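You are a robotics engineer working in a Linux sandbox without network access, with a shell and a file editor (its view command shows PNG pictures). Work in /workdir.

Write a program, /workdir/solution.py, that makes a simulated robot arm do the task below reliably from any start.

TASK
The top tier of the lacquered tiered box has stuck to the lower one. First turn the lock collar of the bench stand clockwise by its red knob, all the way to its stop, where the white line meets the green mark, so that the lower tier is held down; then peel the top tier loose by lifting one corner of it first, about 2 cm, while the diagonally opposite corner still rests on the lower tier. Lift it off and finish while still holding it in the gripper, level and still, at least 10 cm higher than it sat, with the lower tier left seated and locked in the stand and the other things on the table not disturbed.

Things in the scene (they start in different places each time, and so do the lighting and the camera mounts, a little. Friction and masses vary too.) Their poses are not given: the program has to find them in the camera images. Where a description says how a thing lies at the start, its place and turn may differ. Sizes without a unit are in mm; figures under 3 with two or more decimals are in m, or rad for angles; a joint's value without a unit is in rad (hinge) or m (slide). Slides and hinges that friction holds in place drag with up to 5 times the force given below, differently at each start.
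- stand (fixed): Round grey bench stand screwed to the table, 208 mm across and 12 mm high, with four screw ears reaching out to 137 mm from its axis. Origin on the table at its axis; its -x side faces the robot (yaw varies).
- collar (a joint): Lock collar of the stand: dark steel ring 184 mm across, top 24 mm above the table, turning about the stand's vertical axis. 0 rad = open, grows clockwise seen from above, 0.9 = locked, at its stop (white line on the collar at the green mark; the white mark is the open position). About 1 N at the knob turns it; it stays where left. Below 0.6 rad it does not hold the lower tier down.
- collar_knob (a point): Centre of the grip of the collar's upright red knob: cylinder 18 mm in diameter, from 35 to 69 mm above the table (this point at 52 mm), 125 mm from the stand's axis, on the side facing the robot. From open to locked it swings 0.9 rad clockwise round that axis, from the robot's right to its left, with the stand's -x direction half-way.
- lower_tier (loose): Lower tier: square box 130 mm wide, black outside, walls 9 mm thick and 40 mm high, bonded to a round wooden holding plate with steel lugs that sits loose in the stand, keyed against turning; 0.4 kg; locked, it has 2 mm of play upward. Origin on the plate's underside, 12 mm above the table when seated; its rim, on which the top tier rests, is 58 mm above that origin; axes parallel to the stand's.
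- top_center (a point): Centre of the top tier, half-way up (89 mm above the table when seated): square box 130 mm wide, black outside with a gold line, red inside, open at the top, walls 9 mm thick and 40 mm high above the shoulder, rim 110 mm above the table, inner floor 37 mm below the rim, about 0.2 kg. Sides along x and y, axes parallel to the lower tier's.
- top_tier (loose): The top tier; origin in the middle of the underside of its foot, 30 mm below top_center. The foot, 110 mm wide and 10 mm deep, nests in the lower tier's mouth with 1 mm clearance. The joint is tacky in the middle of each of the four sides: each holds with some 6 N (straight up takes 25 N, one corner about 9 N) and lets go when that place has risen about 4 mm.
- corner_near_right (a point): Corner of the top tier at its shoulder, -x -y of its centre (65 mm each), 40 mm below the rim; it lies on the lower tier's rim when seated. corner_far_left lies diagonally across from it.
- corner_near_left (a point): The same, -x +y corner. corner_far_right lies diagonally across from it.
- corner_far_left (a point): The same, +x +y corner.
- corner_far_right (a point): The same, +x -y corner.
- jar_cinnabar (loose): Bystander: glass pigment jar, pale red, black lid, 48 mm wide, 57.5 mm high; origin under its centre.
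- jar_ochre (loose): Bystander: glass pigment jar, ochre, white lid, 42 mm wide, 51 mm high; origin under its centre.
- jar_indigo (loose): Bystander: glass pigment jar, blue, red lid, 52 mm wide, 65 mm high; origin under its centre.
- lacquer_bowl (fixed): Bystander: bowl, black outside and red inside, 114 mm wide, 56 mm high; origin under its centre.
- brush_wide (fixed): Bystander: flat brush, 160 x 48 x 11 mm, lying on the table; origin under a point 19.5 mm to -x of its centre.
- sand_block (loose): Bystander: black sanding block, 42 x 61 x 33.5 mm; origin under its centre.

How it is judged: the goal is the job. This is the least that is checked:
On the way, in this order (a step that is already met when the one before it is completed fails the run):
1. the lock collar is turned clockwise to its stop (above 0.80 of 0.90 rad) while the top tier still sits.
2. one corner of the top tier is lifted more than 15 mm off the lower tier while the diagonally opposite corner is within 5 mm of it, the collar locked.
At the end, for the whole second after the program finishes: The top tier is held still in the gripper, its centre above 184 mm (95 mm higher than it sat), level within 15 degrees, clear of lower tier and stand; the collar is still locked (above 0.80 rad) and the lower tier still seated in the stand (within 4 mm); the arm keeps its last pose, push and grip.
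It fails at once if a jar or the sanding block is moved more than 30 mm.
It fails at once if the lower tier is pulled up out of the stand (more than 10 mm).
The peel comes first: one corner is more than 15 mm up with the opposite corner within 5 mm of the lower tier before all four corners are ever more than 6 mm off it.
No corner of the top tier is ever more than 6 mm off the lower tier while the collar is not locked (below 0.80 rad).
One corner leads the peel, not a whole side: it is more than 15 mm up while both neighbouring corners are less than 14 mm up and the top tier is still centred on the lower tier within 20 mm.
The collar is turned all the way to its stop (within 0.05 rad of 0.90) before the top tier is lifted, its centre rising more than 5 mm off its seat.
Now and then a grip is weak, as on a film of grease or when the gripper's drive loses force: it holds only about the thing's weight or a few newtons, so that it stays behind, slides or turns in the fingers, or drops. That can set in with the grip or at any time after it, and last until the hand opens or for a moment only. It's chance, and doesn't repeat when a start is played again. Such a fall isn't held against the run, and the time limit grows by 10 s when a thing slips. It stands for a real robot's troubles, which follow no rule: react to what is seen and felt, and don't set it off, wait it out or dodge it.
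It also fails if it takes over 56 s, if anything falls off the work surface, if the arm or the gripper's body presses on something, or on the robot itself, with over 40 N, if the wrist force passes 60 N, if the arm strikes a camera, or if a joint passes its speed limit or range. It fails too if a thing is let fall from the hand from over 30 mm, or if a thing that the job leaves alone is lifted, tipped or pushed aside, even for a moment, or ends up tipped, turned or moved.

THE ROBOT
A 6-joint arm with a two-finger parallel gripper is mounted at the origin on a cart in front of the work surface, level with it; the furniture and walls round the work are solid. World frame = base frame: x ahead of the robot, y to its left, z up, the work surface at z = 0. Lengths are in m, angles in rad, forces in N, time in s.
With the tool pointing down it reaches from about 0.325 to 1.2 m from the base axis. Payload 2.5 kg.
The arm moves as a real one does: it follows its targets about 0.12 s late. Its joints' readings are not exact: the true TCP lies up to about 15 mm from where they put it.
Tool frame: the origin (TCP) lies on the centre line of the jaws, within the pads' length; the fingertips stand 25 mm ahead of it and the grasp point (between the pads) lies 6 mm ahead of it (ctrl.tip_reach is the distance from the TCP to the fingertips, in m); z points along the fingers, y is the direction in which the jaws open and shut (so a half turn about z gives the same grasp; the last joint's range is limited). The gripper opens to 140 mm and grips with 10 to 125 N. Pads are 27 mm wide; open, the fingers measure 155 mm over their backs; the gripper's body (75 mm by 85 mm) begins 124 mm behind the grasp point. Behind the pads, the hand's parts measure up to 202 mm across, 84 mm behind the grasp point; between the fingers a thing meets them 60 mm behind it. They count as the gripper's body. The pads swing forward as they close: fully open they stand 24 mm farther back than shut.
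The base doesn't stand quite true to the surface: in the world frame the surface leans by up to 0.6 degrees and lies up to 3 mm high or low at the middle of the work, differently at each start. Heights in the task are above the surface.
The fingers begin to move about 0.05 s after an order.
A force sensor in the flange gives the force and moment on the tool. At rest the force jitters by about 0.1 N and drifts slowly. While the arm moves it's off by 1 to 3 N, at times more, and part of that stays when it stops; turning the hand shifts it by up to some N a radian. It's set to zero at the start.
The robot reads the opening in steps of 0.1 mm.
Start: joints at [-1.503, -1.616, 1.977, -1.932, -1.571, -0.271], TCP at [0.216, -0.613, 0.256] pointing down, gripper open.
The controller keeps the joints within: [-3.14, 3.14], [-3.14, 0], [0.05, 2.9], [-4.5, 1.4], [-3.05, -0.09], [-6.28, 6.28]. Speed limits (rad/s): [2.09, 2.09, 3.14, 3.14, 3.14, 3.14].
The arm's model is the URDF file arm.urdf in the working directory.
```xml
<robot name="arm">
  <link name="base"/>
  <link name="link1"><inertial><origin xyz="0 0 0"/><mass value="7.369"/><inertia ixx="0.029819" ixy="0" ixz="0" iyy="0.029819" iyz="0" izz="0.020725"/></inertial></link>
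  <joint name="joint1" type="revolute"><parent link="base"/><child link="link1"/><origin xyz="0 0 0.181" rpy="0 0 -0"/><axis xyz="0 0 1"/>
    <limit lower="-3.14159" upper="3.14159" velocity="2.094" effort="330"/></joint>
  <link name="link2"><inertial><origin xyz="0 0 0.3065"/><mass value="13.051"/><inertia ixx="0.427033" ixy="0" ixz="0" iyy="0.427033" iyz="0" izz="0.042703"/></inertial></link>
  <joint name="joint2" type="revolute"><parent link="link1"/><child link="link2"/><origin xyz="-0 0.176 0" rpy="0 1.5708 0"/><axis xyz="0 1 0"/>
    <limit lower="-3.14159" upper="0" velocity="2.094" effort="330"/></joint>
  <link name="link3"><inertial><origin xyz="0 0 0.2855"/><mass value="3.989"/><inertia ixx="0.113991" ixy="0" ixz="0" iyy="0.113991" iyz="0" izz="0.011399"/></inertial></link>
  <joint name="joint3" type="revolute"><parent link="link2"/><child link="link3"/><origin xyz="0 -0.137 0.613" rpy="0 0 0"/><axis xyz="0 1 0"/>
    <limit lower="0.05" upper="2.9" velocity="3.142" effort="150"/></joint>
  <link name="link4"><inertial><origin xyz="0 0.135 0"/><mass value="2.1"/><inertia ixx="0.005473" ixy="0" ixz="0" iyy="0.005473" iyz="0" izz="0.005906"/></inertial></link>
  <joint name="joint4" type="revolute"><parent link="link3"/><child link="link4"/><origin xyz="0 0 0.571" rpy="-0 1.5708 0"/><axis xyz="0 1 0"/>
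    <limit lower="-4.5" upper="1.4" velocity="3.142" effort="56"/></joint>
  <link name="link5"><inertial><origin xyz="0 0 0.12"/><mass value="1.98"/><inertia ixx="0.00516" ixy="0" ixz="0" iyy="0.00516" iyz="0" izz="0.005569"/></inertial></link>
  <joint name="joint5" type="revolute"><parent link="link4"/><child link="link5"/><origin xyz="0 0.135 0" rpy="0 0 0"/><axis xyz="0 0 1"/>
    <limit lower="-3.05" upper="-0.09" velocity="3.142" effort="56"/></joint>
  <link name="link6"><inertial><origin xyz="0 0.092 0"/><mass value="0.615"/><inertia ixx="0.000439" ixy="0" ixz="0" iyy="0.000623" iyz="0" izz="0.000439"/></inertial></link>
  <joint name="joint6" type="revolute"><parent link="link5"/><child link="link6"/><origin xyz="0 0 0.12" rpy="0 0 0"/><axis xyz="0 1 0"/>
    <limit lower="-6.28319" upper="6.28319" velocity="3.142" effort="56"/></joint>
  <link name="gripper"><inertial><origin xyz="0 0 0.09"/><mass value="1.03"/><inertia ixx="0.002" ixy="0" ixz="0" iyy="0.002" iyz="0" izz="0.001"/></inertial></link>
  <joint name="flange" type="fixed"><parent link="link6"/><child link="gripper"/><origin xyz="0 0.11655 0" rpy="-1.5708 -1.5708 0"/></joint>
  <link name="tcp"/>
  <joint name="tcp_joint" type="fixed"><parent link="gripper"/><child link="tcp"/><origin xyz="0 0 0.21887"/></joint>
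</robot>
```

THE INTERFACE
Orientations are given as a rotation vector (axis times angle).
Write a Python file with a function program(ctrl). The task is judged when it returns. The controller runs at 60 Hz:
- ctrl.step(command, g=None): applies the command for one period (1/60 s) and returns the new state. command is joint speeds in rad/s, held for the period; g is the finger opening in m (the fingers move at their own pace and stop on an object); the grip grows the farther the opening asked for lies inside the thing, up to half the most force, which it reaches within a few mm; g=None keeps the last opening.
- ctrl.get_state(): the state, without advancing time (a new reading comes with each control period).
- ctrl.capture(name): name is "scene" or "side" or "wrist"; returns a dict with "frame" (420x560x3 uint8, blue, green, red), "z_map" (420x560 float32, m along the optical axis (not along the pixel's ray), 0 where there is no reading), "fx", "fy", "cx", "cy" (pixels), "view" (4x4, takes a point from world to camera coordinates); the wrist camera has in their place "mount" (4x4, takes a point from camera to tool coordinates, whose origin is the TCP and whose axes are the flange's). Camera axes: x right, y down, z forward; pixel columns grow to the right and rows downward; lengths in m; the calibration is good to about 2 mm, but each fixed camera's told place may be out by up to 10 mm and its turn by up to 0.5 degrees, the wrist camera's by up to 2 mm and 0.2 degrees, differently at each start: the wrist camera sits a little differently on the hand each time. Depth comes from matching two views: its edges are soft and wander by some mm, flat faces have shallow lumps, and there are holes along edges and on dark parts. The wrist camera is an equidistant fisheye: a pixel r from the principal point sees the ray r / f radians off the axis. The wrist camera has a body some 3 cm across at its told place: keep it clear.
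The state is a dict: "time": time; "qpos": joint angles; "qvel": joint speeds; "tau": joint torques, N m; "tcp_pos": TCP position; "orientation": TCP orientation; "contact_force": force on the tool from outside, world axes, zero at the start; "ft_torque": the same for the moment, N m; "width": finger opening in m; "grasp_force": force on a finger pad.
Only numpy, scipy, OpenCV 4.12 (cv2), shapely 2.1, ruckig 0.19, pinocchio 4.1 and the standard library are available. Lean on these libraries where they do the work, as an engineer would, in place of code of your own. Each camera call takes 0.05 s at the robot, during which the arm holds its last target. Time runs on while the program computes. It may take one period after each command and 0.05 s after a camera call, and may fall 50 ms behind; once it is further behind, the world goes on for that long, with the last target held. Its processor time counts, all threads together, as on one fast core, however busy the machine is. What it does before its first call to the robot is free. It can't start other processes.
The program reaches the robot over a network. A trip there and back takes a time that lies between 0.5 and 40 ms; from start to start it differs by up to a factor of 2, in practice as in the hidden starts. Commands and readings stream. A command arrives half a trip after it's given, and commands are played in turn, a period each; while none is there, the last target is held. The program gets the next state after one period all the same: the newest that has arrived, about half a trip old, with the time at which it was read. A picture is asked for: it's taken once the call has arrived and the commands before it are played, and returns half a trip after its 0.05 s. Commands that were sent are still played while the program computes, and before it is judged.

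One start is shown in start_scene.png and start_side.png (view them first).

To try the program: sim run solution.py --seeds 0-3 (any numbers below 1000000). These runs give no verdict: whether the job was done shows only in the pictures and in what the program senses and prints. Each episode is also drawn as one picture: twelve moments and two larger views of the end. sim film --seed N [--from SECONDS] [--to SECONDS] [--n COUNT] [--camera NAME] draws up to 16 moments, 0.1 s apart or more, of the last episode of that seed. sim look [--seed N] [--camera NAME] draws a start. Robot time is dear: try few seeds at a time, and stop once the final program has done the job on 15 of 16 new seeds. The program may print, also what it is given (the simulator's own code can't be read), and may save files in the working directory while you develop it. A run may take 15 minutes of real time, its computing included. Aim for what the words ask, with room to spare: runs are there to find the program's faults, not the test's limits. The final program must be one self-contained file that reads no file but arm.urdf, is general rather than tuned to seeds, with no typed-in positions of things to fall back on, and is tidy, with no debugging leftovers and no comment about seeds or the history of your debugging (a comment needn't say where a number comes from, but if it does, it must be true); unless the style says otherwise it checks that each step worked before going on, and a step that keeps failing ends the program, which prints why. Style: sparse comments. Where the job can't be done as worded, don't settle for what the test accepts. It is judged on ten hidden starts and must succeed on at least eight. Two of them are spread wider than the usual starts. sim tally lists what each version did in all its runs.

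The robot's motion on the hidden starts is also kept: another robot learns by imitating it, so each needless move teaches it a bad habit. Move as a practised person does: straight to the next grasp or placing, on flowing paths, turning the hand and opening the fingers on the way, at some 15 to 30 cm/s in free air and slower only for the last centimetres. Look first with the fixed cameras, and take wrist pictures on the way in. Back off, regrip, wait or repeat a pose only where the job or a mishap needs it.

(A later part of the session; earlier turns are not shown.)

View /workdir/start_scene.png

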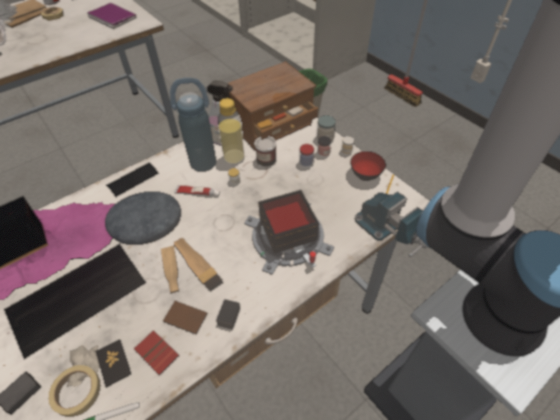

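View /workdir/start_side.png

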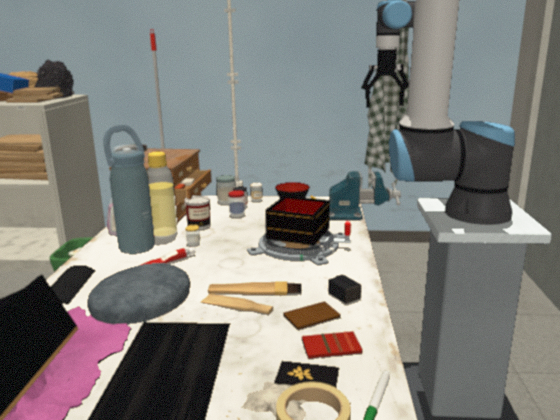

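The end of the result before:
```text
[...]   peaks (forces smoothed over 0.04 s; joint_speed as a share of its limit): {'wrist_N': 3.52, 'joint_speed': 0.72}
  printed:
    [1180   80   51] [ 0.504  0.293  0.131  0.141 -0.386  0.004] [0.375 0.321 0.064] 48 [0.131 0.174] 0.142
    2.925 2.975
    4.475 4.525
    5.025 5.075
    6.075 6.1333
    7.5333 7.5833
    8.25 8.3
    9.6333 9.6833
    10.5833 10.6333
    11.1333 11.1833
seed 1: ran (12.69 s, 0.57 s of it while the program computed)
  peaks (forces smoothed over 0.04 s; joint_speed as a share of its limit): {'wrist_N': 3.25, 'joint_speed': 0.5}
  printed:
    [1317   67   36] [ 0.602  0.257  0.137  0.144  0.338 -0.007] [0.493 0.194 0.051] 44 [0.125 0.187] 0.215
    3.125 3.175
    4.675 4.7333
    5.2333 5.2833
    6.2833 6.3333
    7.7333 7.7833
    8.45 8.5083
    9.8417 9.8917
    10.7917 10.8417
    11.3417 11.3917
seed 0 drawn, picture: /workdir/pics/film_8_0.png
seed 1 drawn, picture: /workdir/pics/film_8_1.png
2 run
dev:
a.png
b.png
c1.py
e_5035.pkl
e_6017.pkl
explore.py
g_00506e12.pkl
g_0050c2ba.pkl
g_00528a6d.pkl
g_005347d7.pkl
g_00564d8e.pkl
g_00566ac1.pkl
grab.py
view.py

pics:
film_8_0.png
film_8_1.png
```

```bash
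cd /workdir; cat > dev/v2.py <<'E'
import numpy as np,pickle,cv2
log,pics,c,yaw=pickle.load(open('dev/e_5035.pkl','rb'))
ims=[p[1]['frame'] for p in pics]
cv2.imwrite('dev/a.png',np.vstack([np.hstack(ims[i:i+3]) for i in(0,3,6)]))
ims=[cv2.applyColorMap(np.clip((p[1]['z_map']-.1)/.35*255,0,255).astype(np.uint8),cv2.COLORMAP_JET)*(p[1]['z_map']>0)[...,None].astype(np.uint8) for p in pics]
cv2.imwrite('dev/b.png',np.vstack([np.hstack(ims[i:i+3]) for i in(0,3,6)]))
for x,q,s in log[::20]:print(round(s['time'],2),(s['tcp_pos']-x[:3]).round(4),s['contact_force'].round(1),s['ft_torque'].round(2),round(s['width'],4),round(s['grasp_force'],1))
E
python dev/v2.py
```

View /workdir/dev/a.png

View /workdir/dev/b.png

View /workdir/pics/film_8_0.png

```text
0.44 [0. 0. 0.] [-0.3 -0.   0. ] [-0.  0. -0.] 0.1401 0.0
0.78 [-0.0009 -0.0047  0.0001] [-0.8 -0.1 -0.2] [-0.05  0.03  0.01] 0.0677 0.0
1.11 [-0.0032 -0.0176  0.0003] [-0.4 -0.3 -0.9] [-0.11  0.04 -0.  ] 0.05 0.0
1.44 [-0.0058 -0.0326  0.0008] [-0.7 -1.6 -0.2] [-0.1   0.04  0.  ] 0.05 0.0
1.77 [-0.0078 -0.045   0.0012] [-2.4  0.6 -0.6] [-0.08  0.08  0.01] 0.05 0.0
2.11 [-0.0085 -0.0516  0.0013] [-2.9  0.1 -0.2] [-0.02  0.09  0.02] 0.05 0.0
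2.44 [-0.008  -0.0511  0.0011] [-3.9  0.5 -1.6] [0.01 0.11 0.02] 0.05 0.0
2.77 [-0.0069 -0.0437  0.001 ] [-4.2 -0.2 -1.8] [0.06 0.15 0.04] 0.05 0.0
3.16 [-0.0049 -0.029   0.0007] [-5.8 -2.3 -1. ] [-0.05  0.16  0.03] 0.05 0.0
3.49 [-0.0026 -0.015   0.0003] [-6.1 -1.1 -0.7] [0.07 0.19 0.05] 0.05 0.0
3.83 [-0.0006 -0.0031  0.0001] [-5.5 -2.8 -0.2] [-0.    0.16  0.04] 0.05 0.0
4.16 [-0. -0. -0.] [-6.3 -2.7 -0.1] [-0.03  0.2   0.05] 0.05 0.0
4.54 [-0.  0.  0.] [-6.3 -2.4 -0.2] [-0.04  0.19  0.06] 0.05 0.0
4.88 [0.0002 0.0001 0.0133] [-6.  -3.   0.5] [-0.04  0.2   0.05] 0.05 0.0
5.26 [0.0003 0.0001 0.0174] [-5.6 -3.5  0.5] [-0.05  0.18  0.04] 0.05 0.0
5.59 [-0.0002 -0.0001  0.0013] [-6.6 -2.5 -0.6] [-0.04  0.2   0.05] 0.05 0.0
5.92 [-0. -0. -0.] [-5.8 -2.6 -0.2] [-0.04  0.18  0.05] 0.05 0.0
6.32 [-0.0001 -0.     -0.0058] [-6.2 -2.6 -0.8] [-0.04  0.19  0.05] 0.0193 0.0
6.65 [ 0.0001  0.     -0.0142] [-5.2 -2.8 -0.3] [-0.04  0.18  0.06] 0.0 0.0
6.98 [ 0.0001  0.     -0.    ] [-6.2 -2.2 -0.2] [-0.03  0.2   0.05] 0.0 0.0
7.32 [ 0. -0.  0.] [-6.2 -2.3 -0.4] [-0.03  0.2   0.06] 0.0 0.0
7.7 [-0.0009 -0.0001  0.0002] [-6.3 -2.3 -0.4] [-0.04  0.21  0.05] 0.014 0.0
8.03 [-0.0157 -0.0009  0.0039] [-6.5 -2.7 -0.1] [-0.04  0.29  0.05] 0.0974 0.0
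8.42 [-0.0172 -0.0011  0.0041] [-6.7 -1.7  0.4] [-0.01  0.3   0.05] 0.1401 0.0
8.75 [-0.0044 -0.0003  0.001 ] [-3.2 -0.4 -0.6] [0.03 0.02 0.03] 0.1401 0.0
9.08 [-0. -0. -0.] [-5.2 -1.  -0.1] [0.01 0.15 0.03] 0.1401 0.0
9.42 [-0. -0.  0.] [-4.9 -1.  -0.2] [0.   0.15 0.04] 0.1401 0.0
9.8 [0.    0.    0.002] [-4.9 -0.9  0.2] [0.   0.16 0.03] 0.1401 0.0
10.13 [-0.0001 -0.      0.005 ] [-3.4 -0.3 -1.3] [0.03 0.1  0.02] 0.1401 0.0
10.47 [-0. -0. -0.] [-4.1 -1.   0.1] [0.01 0.13 0.02] 0.1401 0.0
10.85 [-0.  0.  0.] [-4.3 -1.  -0.1] [0.01 0.13 0.03] 0.13 0.0
```

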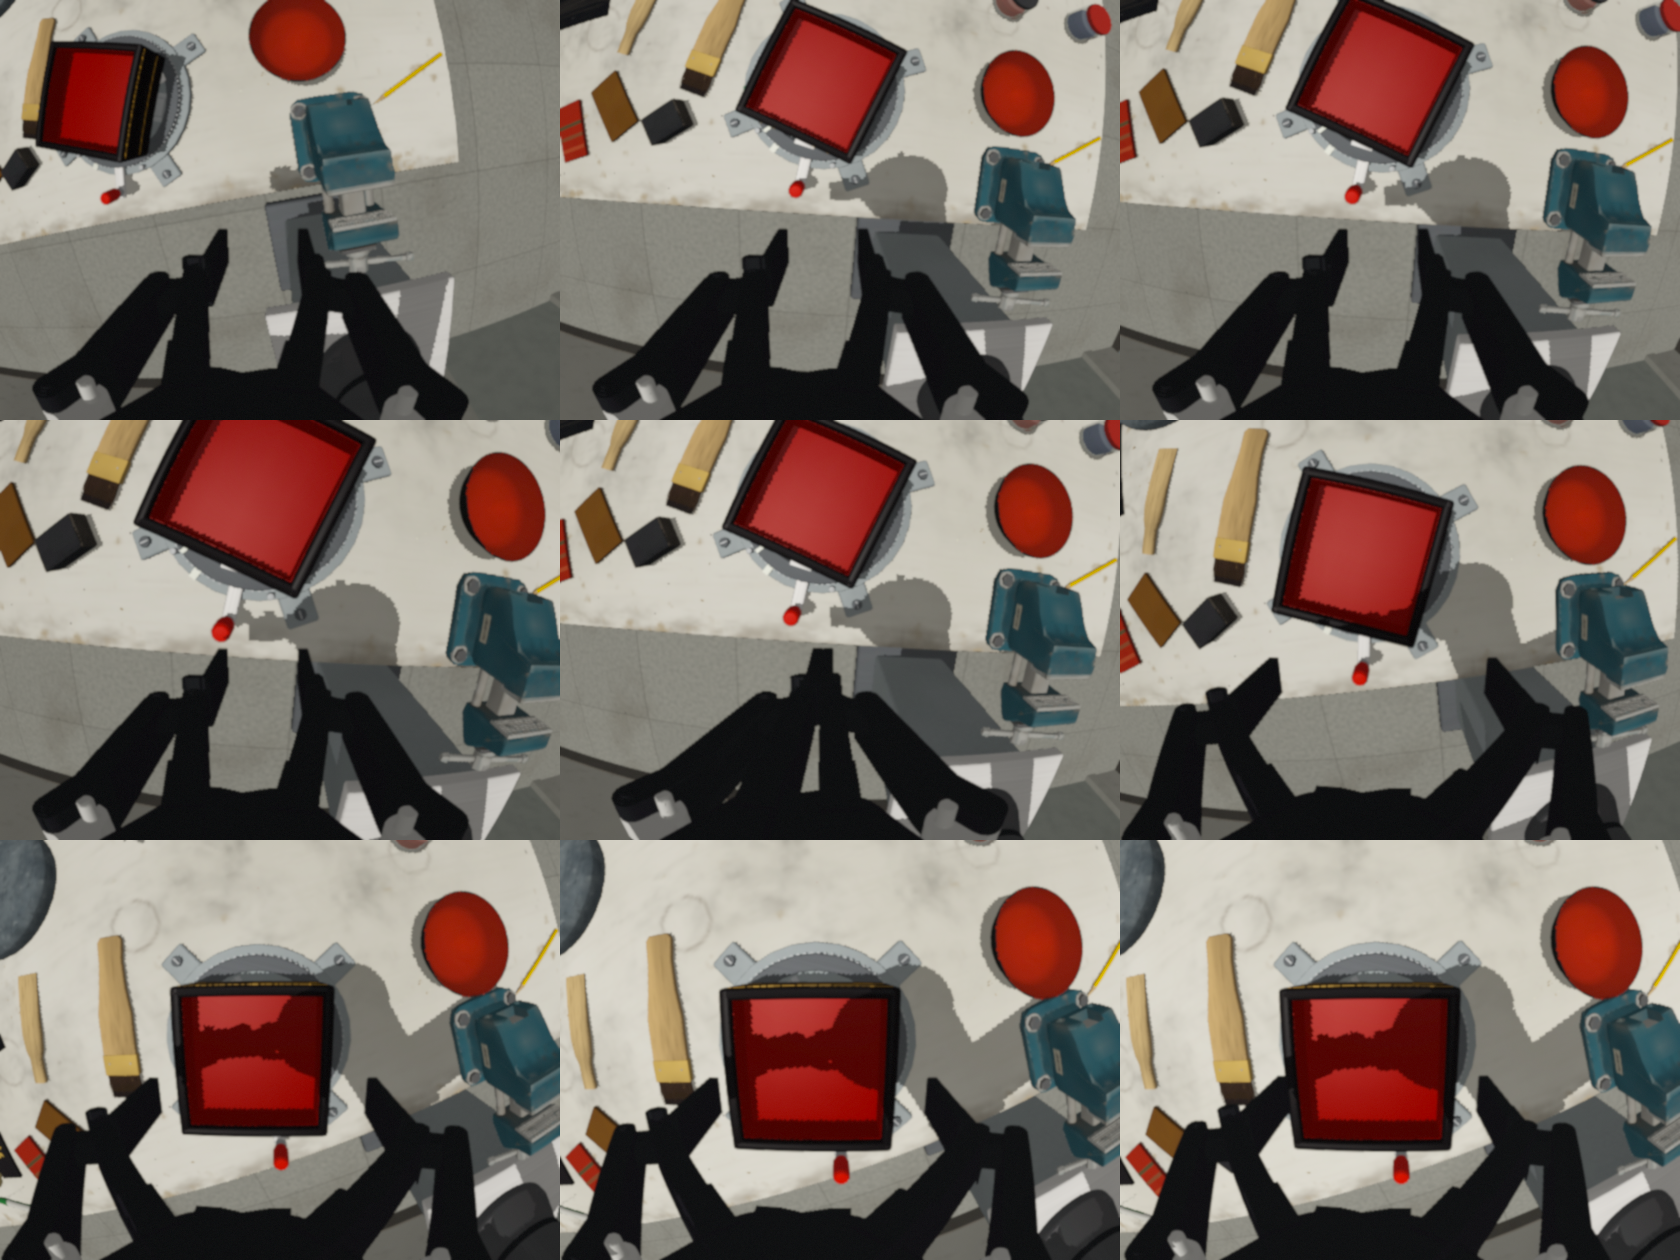

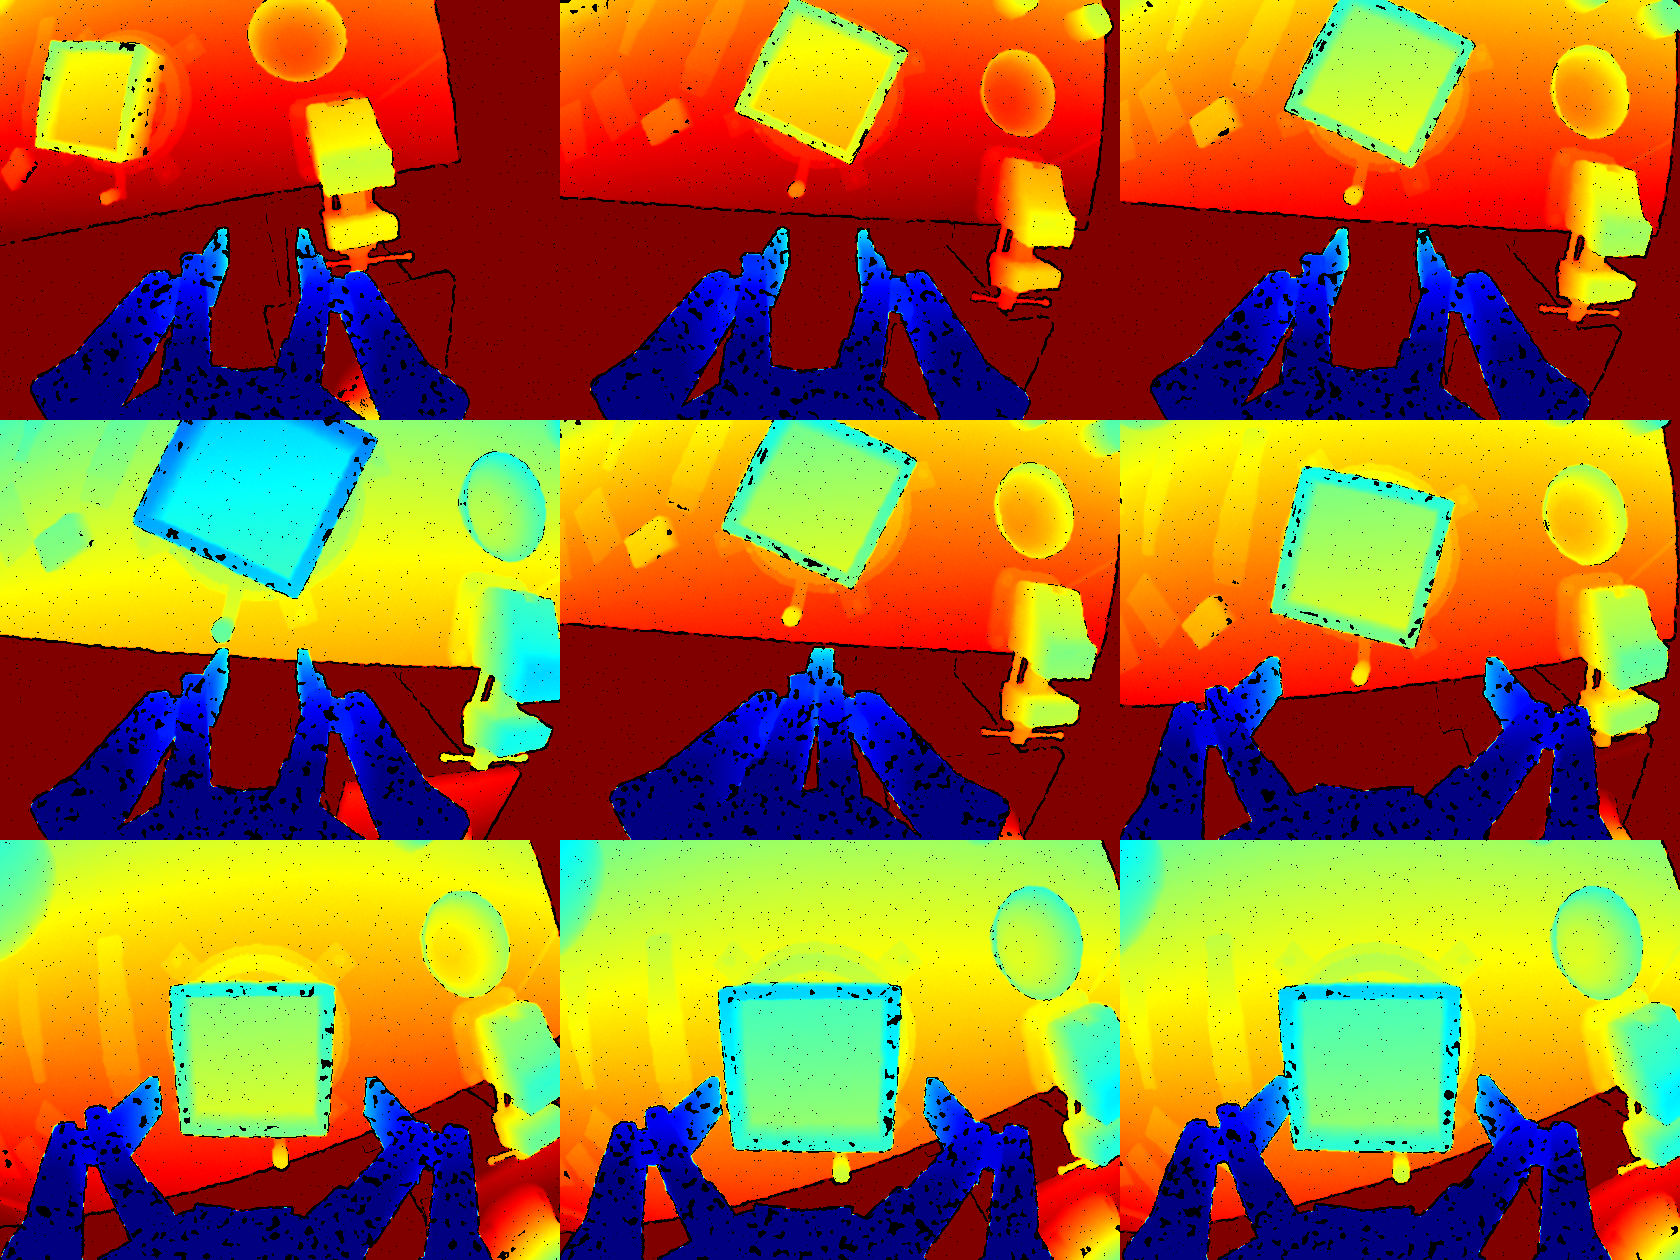

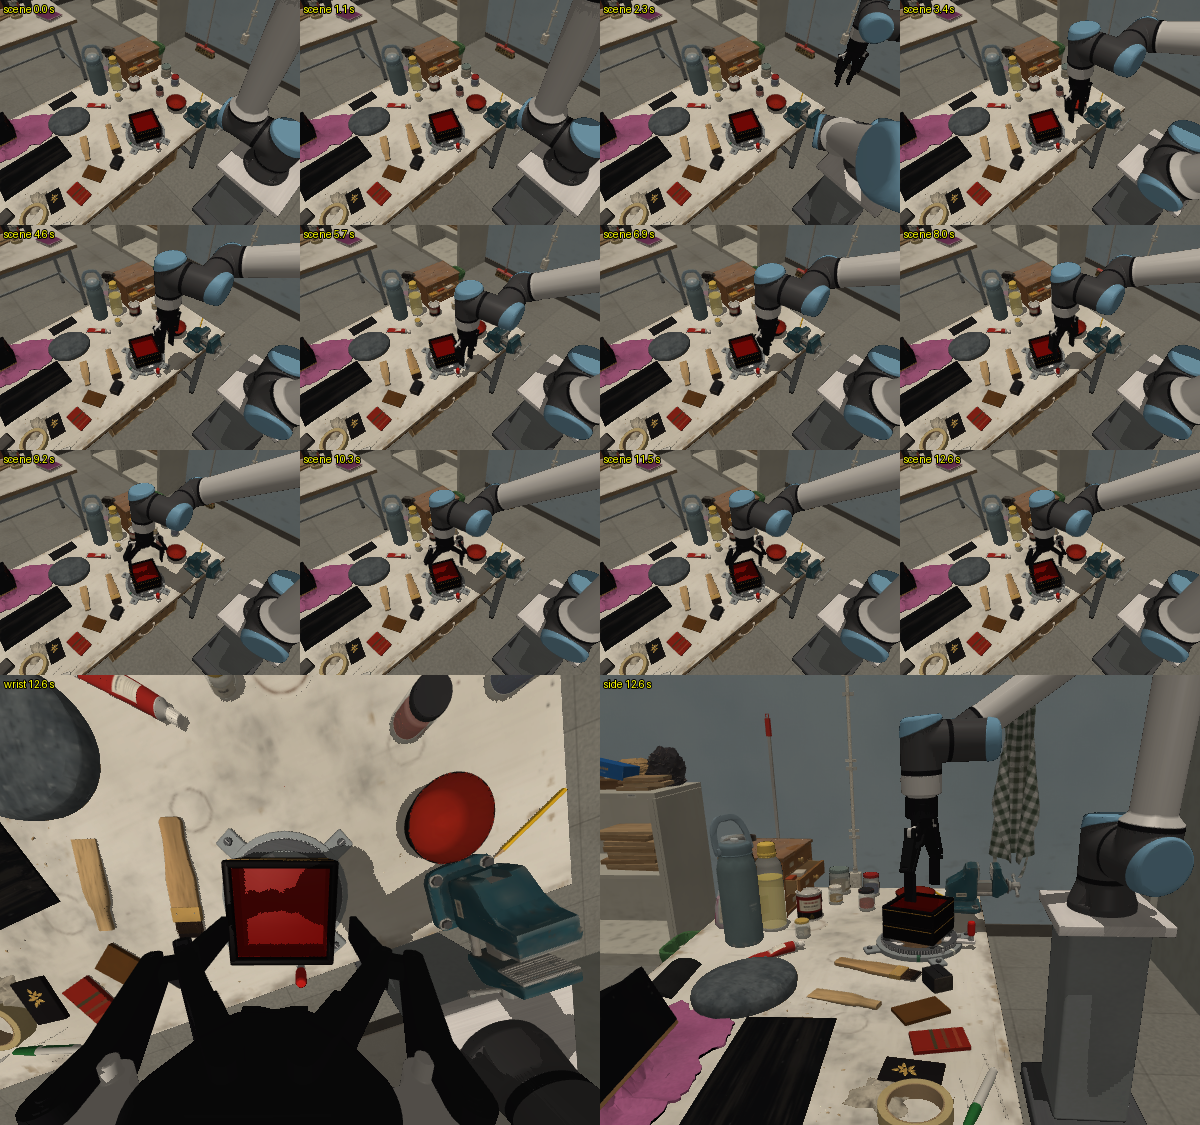

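```bash
cd /workdir; cat > dev/f1.py <<'E'
import numpy as np,pickle,cv2,time,glob
from scipy.optimize import least_squares
from scipy.spatial.transform import Rotation as Rot
np.set_printoptions(suppress=True,linewidth=160)
def rays(c,u,v):
    x=(u-c['cx'])/c['fx'];y=(v-c['cy'])/c['fy'];r=np.hypot(x,y);s=np.sinc(r/np.pi)
    return np.stack([x*s,y*s,np.cos(r)],-1)
def pose(s):
    T=np.eye(4);T[:3,:3]=Rot.from_rotvec(s['orientation']).as_matrix();T[:3,3]=s['tcp_pos'];return T
V,U=np.mgrid[:420,:560]
def fit(c,T,c0,yaw):
    C=T@c['mount'];f=c['frame'].astype(np.int16);R=rays(c,U,V);z=c['z_map']
    W=(R*(z/R[...,2])[...,None])@C[:3,:3].T+C[:3,3]
    red=(f[...,2]>1.6*f[...,:2].max(-1))&(f[...,2]-f[...,:2].max(-1)>20)
    n,l,st,_=cv2.connectedComponentsWithStats(red.astype(np.uint8))
    near=red&(z>0)&(np.hypot(W[...,0]-c0[0],W[...,1]-c0[1])<.05)
    m=(l==np.bincount(l[near]).argmax()).astype(np.uint8)
    ct=max(cv2.findContours(m,cv2.RETR_EXTERNAL,cv2.CHAIN_APPROX_NONE)[0],key=len)[:,0]
    ct=ct[(ct[:,1]>1)&(ct[:,0]>1)];d=rays(c,ct[:,0],ct[:,1])@C[:3,:3].T;o=C[:3,3]
    P=W[(m>0)&(z>0)];P=P[np.hypot(*(P[:,:2]-np.median(P[:,:2],0)).T)<.04][::15]
    def res(x):
        Rb=Rot.from_rotvec(x[3:6]).as_matrix();ob=(o-x[:3])@Rb;db=d@Rb
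        h=ob[:2]-db[:,:2]*(ob[2]/db[:,2])[:,None]
        return np.r_[np.abs(h).max(1)-x[6],((P-x[:3])@Rb)[:,2]+.037]*1e3
    r=least_squares(res,[*c0,.11,0,0,yaw,.056],loss='soft_l1',f_scale=.7,x_scale=[1,1,1,15,15,15,1])
    x=r.x;Rb=Rot.from_rotvec(x[3:6]).as_matrix();B=(W-x[:3])@Rb
    rad=np.hypot(B[...,0],B[...,1])
    k=red&(z>0)&(rad>.105)&(rad<.145)&(B[...,0]<-.08)&(B[...,2]>-.08)
    K=B[k];top=np.percentile(K[:,2],70);kt=K[K[:,2]>top-.004]
    Rm=np.abs(B[...,:2]).max(-1);rim=B[(Rm>.058)&(Rm<.063)&(abs(B[...,2])<.01)&(z>0)]
    tb=B[(rad>.14)&(rad<.2)&(abs(B[...,2]+.11)<.006)&(z>0)]
    pl=np.linalg.lstsq(np.c_[tb[:,:2],np.ones(len(tb))],tb[:,2],rcond=None)[0]
    km=kt.mean(0)
    print((x[:3]*1e3).round(1),np.degrees(Rot.from_matrix(Rb).as_euler('xyz')).round(2),round(x[6]*1e3,2),'rms',r.fun[:len(d)].std().round(2),r.fun[len(d):].std().round(2),'knob',np.round([np.hypot(*km[:2]),np.arctan2(-km[1],-km[0]),top],4),'rim',np.median(rim[:,2]).round(4),'tab',pl.round(4))
    return m
for fn in sorted(glob.glob('dev/e_*.pkl')):
    log,pics,c0,yaw=pickle.load(open(fn,'rb'));print(fn,c0,pics[0][1].keys())
    for a,w,b,i in pics:
        if np.abs(a['qvel']).max()>.02:
            print('moving',a['time'],b['time'],log[i][2]['time']);fit(w,pose(a),c0,yaw);fit(w,pose(log[i][2]),c0,yaw)
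        fit(w,pose(b),c0,yaw)
    for j in(1,4,7,8):
        w=pics[j][1];R=rays(w,U,V);z=w['z_map'];C=w['mount'];P=(R*(z/R[...,2])[...,None])@C[:3,:3].T+C[:3,3]
        m=(z>0)&(w['frame'].max(-1)<45)&(P[...,2]<.032)&(P[...,2]>-.03)&(abs(P[...,0])<.03)
        Q=P[m];out=[]
        for sg in(1,-1):
            q=Q[Q[:,1]*sg>0];out+=[np.percentile(q[:,2],99),np.percentile(q[:,1]*sg,5),np.percentile(q[:,0],80)]
        print('w',pics[j][2]['width'],np.round(out,4))
E
python dev/f1.py; python - <<'E'
import pickle,cv2,numpy as np
log,pics,c,yaw=pickle.load(open('/workdir/dev/e_6017.pkl','rb'))
cv2.imwrite('/workdir/dev/a.png',np.hstack([cv2.resize(pics[7][1]['frame'][110:330,130:410],None,fx=3,fy=3,interpolation=0),cv2.resize(pics[1][1]['frame'][20:240,130:410],None,fx=3,fy=3,interpolation=0)]))
print(pics[7][1]['frame'][200,150:200])
E
```

View /workdir/dev/a.png

```text
dev/e_5035.pkl [0.5035935  0.29305536] dict_keys(['frame', 'z_map', 'fx', 'fy', 'cx', 'cy', 'mount'])
moving 2.925 2.975 2.9917
[511.3 292.8 125.9] [ -0.19  -0.32 -22.3 ] 55.02 rms 0.48 0.83 knob [ 0.1227  0.1813 -0.0438] rim -0.0026 tab [ 0.0021  0.0175 -0.1103]
[509.5 319.8 125.5] [ -0.15  -0.33 -20.5 ] 55.02 rms 0.48 0.88 knob [ 0.1227  0.1816 -0.0437] rim -0.0025 tab [ 0.0019  0.017  -0.1103]
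[510.  314.  125.6] [ -0.17  -0.28 -20.87] 55.02 rms 0.48 0.86 knob [ 0.1227  0.1812 -0.0438] rim -0.0026 tab [ 0.0027  0.0172 -0.1103]
[510.9 299.3 124.7] [  0.94  -0.14 -22.4 ] 55.21 rms 0.31 0.83 knob [ 0.1225  0.2029 -0.0418] rim -0.0008 tab [ 0.0015  0.0027 -0.1099]
moving 5.025 5.075 5.0917
[510.7 299.  124.3] [  1.03  -0.06 -22.37] 55.06 rms 0.28 0.79 knob [ 0.122   0.2017 -0.0418] rim -0.0009 tab [ 0.0027  0.0014 -0.1098]
[510.4 299.  113.1] [  1.01  -0.03 -22.37] 55.06 rms 0.28 0.79 knob [ 0.122   0.2017 -0.0418] rim -0.0009 tab [ 0.0027  0.0014 -0.1098]
[510.6 299.  115.8] [  1.03  -0.05 -22.37] 55.06 rms 0.28 0.79 knob [ 0.122   0.2017 -0.0418] rim -0.0009 tab [ 0.0027  0.0014 -0.1098]
[510.5 298.5 123.8] [  0.94  -0.22 -22.34] 54.49 rms 0.23 0.77 knob [ 0.1217  0.2002 -0.0417] rim -0.0008 tab [ 0.0002  0.003  -0.1099]
[510.7 299.  124.4] [  1.13  -0.17 -22.37] 55.0 rms 0.28 0.8 knob [ 0.1221  0.2005 -0.0414] rim -0.0008 tab [ 0.001   0.0002 -0.1098]
moving 8.25 8.3 8.3167
[512.6 298.8 124. ] [  0.96  -0.19 -22.42] 54.83 rms 0.29 0.73 knob [ 0.1221  0.1993 -0.0424] rim -0.0007 tab [ 0.0009  0.0026 -0.1099]
[524.9 296.1 121.1] [  0.89  -0.23 -24.88] 54.83 rms 0.29 0.74 knob [ 0.1222  0.1987 -0.0424] rim -0.0007 tab [ 0.0002  0.0037 -0.11  ]
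[522.2 296.7 121.7] [  0.96  -0.16 -24.34] 54.83 rms 0.29 0.73 knob [ 0.1221  0.1993 -0.0425] rim -0.0007 tab [ 0.0014  0.0026 -0.1099]
[514.7 298.7 123.4] [  0.98  -0.05 -22.27] 54.63 rms 0.33 0.71 knob [ 0.1229  0.1959 -0.0437] rim -0.001 tab [ 0.0043  0.0026 -0.11  ]
[514.9 298.4 123.2] [  0.92  -0.19 -22.31] 54.43 rms 0.29 0.67 knob [ 0.1228  0.201  -0.0436] rim -0.001 tab [ 0.0017  0.0034 -0.11  ]
[514.9 298.4 123.2] [  1.01  -0.11 -22.31] 54.43 rms 0.29 0.64 knob [ 0.1226  0.2018 -0.0439] rim -0.001 tab [ 0.003   0.0021 -0.1099]
w 0.050028 [0.0304 0.025  0.0134 0.0182 0.024  0.0131]
w 0.0 [0.0204 0.0007 0.0134 0.0198 0.0002 0.0137]
w 0.140052 [0.0299 0.0462 0.0139 0.0274 0.0656 0.0126]
w 0.13002 [0.0287 0.0462 0.0137 0.0273 0.064  0.0126]
dev/e_6017.pkl [0.60171109 0.25707325] dict_keys(['frame', 'z_map', 'fx', 'fy', 'cx', 'cy', 'mount'])
moving 3.125 3.175 3.1917
[598.9 255.5 119.1] [ 0.31 -0.45 19.88] 54.99 rms 0.43 1.16 knob [ 0.1222  0.2254 -0.0412] rim -0.0021 tab [-0.0055 -0.0076 -0.1103]
[594.5 281.1 119. ] [-0.01 -0.14 22.72] 55.12 rms 0.45 1.04 knob [ 0.1219  0.2226 -0.0422] rim -0.0025 tab [ 0.0001 -0.002  -0.1105]
[595.4 275.7 118.8] [ 0.29 -0.15 22.16] 54.99 rms 0.44 1.18 knob [ 0.1219  0.2249 -0.0418] rim -0.0023 tab [-0.0002 -0.0073 -0.1103]
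[598.1 260.2 119.6] [-0.1  -0.24 20.37] 54.49 rms 1.5 0.78 knob [ 0.122   0.2208 -0.0416] rim -0.0008 tab [-0.001   0.0024 -0.1104]
moving 5.2333 5.2833 5.3
[598.  260.1 119.1] [-0.15 -0.25 20.35] 54.64 rms 1.22 0.8 knob [ 0.1218  0.2191 -0.0416] rim -0.0006 tab [-0.0012  0.0035 -0.1103]
[597.7 260.1 108. ] [-0.13 -0.21 20.35] 54.64 rms 1.22 0.8 knob [ 0.1218  0.2191 -0.0416] rim -0.0006 tab [-0.0012  0.0035 -0.1103]
[597.9 260.1 110.6] [-0.14 -0.23 20.35] 54.64 rms 1.22 0.8 knob [ 0.1218  0.2191 -0.0416] rim -0.0006 tab [-0.0012  0.0035 -0.1103]
[598.3 259.8 119. ] [-0.01 -0.19 20.43] 54.65 rms 0.49 0.71 knob [ 0.1215  0.2185 -0.0417] rim -0.0006 tab [ 0.0002  0.0012 -0.1103]
[598.2 260.1 119.3] [ 0.1  -0.22 20.21] 54.72 rms 0.72 0.73 knob [ 0.122   0.2269 -0.0416] rim -0.0006 tab [-0.0005 -0.0008 -0.1103]
moving 8.45 8.5083 8.525
[599.8 261.9 119. ] [ 0.14 -0.01 20.39] 54.64 rms 0.74 0.73 knob [ 0.1228  0.2214 -0.0423] rim -0.0005 tab [ 0.0036 -0.0001 -0.1104]
[611.5 268.8 115.8] [ 0.33 -0.08 17.7 ] 54.63 rms 0.74 0.79 knob [ 0.1228  0.2227 -0.0421] rim -0.0005 tab [ 0.0022 -0.0033 -0.1104]
[609.4 267.6 116.4] [ 0.35 -0.08 18.18] 54.63 rms 0.74 0.79 knob [ 0.1228  0.2228 -0.0421] rim -0.0005 tab [ 0.0024 -0.0037 -0.1104]
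[601.4 263.8 118.7] [-0.12 -0.04 20.54] 54.83 rms 0.4 0.69 knob [ 0.124   0.215  -0.0435] rim -0.0009 tab [ 0.0036  0.006  -0.1104]
[601.7 263.6 118.6] [ 0.07 -0.09 20.45] 54.72 rms 0.42 0.67 knob [ 0.1239  0.2175 -0.0435] rim -0.0008 tab [ 0.0027  0.0025 -0.1103]
[601.7 263.6 118.6] [ 0.09 -0.17 20.45] 54.73 rms 0.43 0.68 knob [ 0.1239  0.2178 -0.0436] rim -0.0009 tab [ 0.001   0.0022 -0.1103]
w 0.050028 [-0.0191  0.0232  0.0015  0.0143  0.0262  0.013 ]
w 0.0 [-0.0094  0.0005  0.0133  0.0039  0.0005  0.0137]
w 0.140052 [ 0.0295  0.051  -0.0246  0.0317  0.0627  0.0134]
w 0.13002 [ 0.0308  0.0505 -0.0187  0.0315  0.0627  0.0128]
[[137 156 166]
 [128 146 156]
 [123 140 150]
 [119 136 146]
 [119 136 146]
 [120 137 147]
 [117 134 144]
 [114 131 141]
 [113 129 139]
 [113 129 139]
 [112 128 138]
 [112 129 138]
 [112 128 138]
 [111 127 137]
 [107 121 129]
 [ 93 104 111]
 [ 69  75  79]
 [ 43  46  50]
 [ 27  29  34]
 [ 22  24  29]
 [ 25  26  32]
 [ 27  29  35]
 [ 28  30  36]
 [ 27  30  36]
 [ 26  29  35]
 [ 23  24  31]
 [ 18  21  27]
 [ 16  19  27]
 [ 15  18  40]
 [ 15  18  69]
 [  8  13  88]
 [ 10  15  88]
 [  9  15  83]
 [ 10  16  82]
 [ 12  16  82]
 [ 11  16  82]
 [ 12  16  83]
 [  9  14  82]
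 [ 10  14  82]
 [  8  14  84]
 [  7  15  94]
 [  7  14 110]
 [  5  12 119]
 [  5  15 129]
 [  1   9 138]
 [  0   4 143]
 [  0   7 148]
 [  0   4 151]
 [  0   6 153]
 [  0   4 154]]
```

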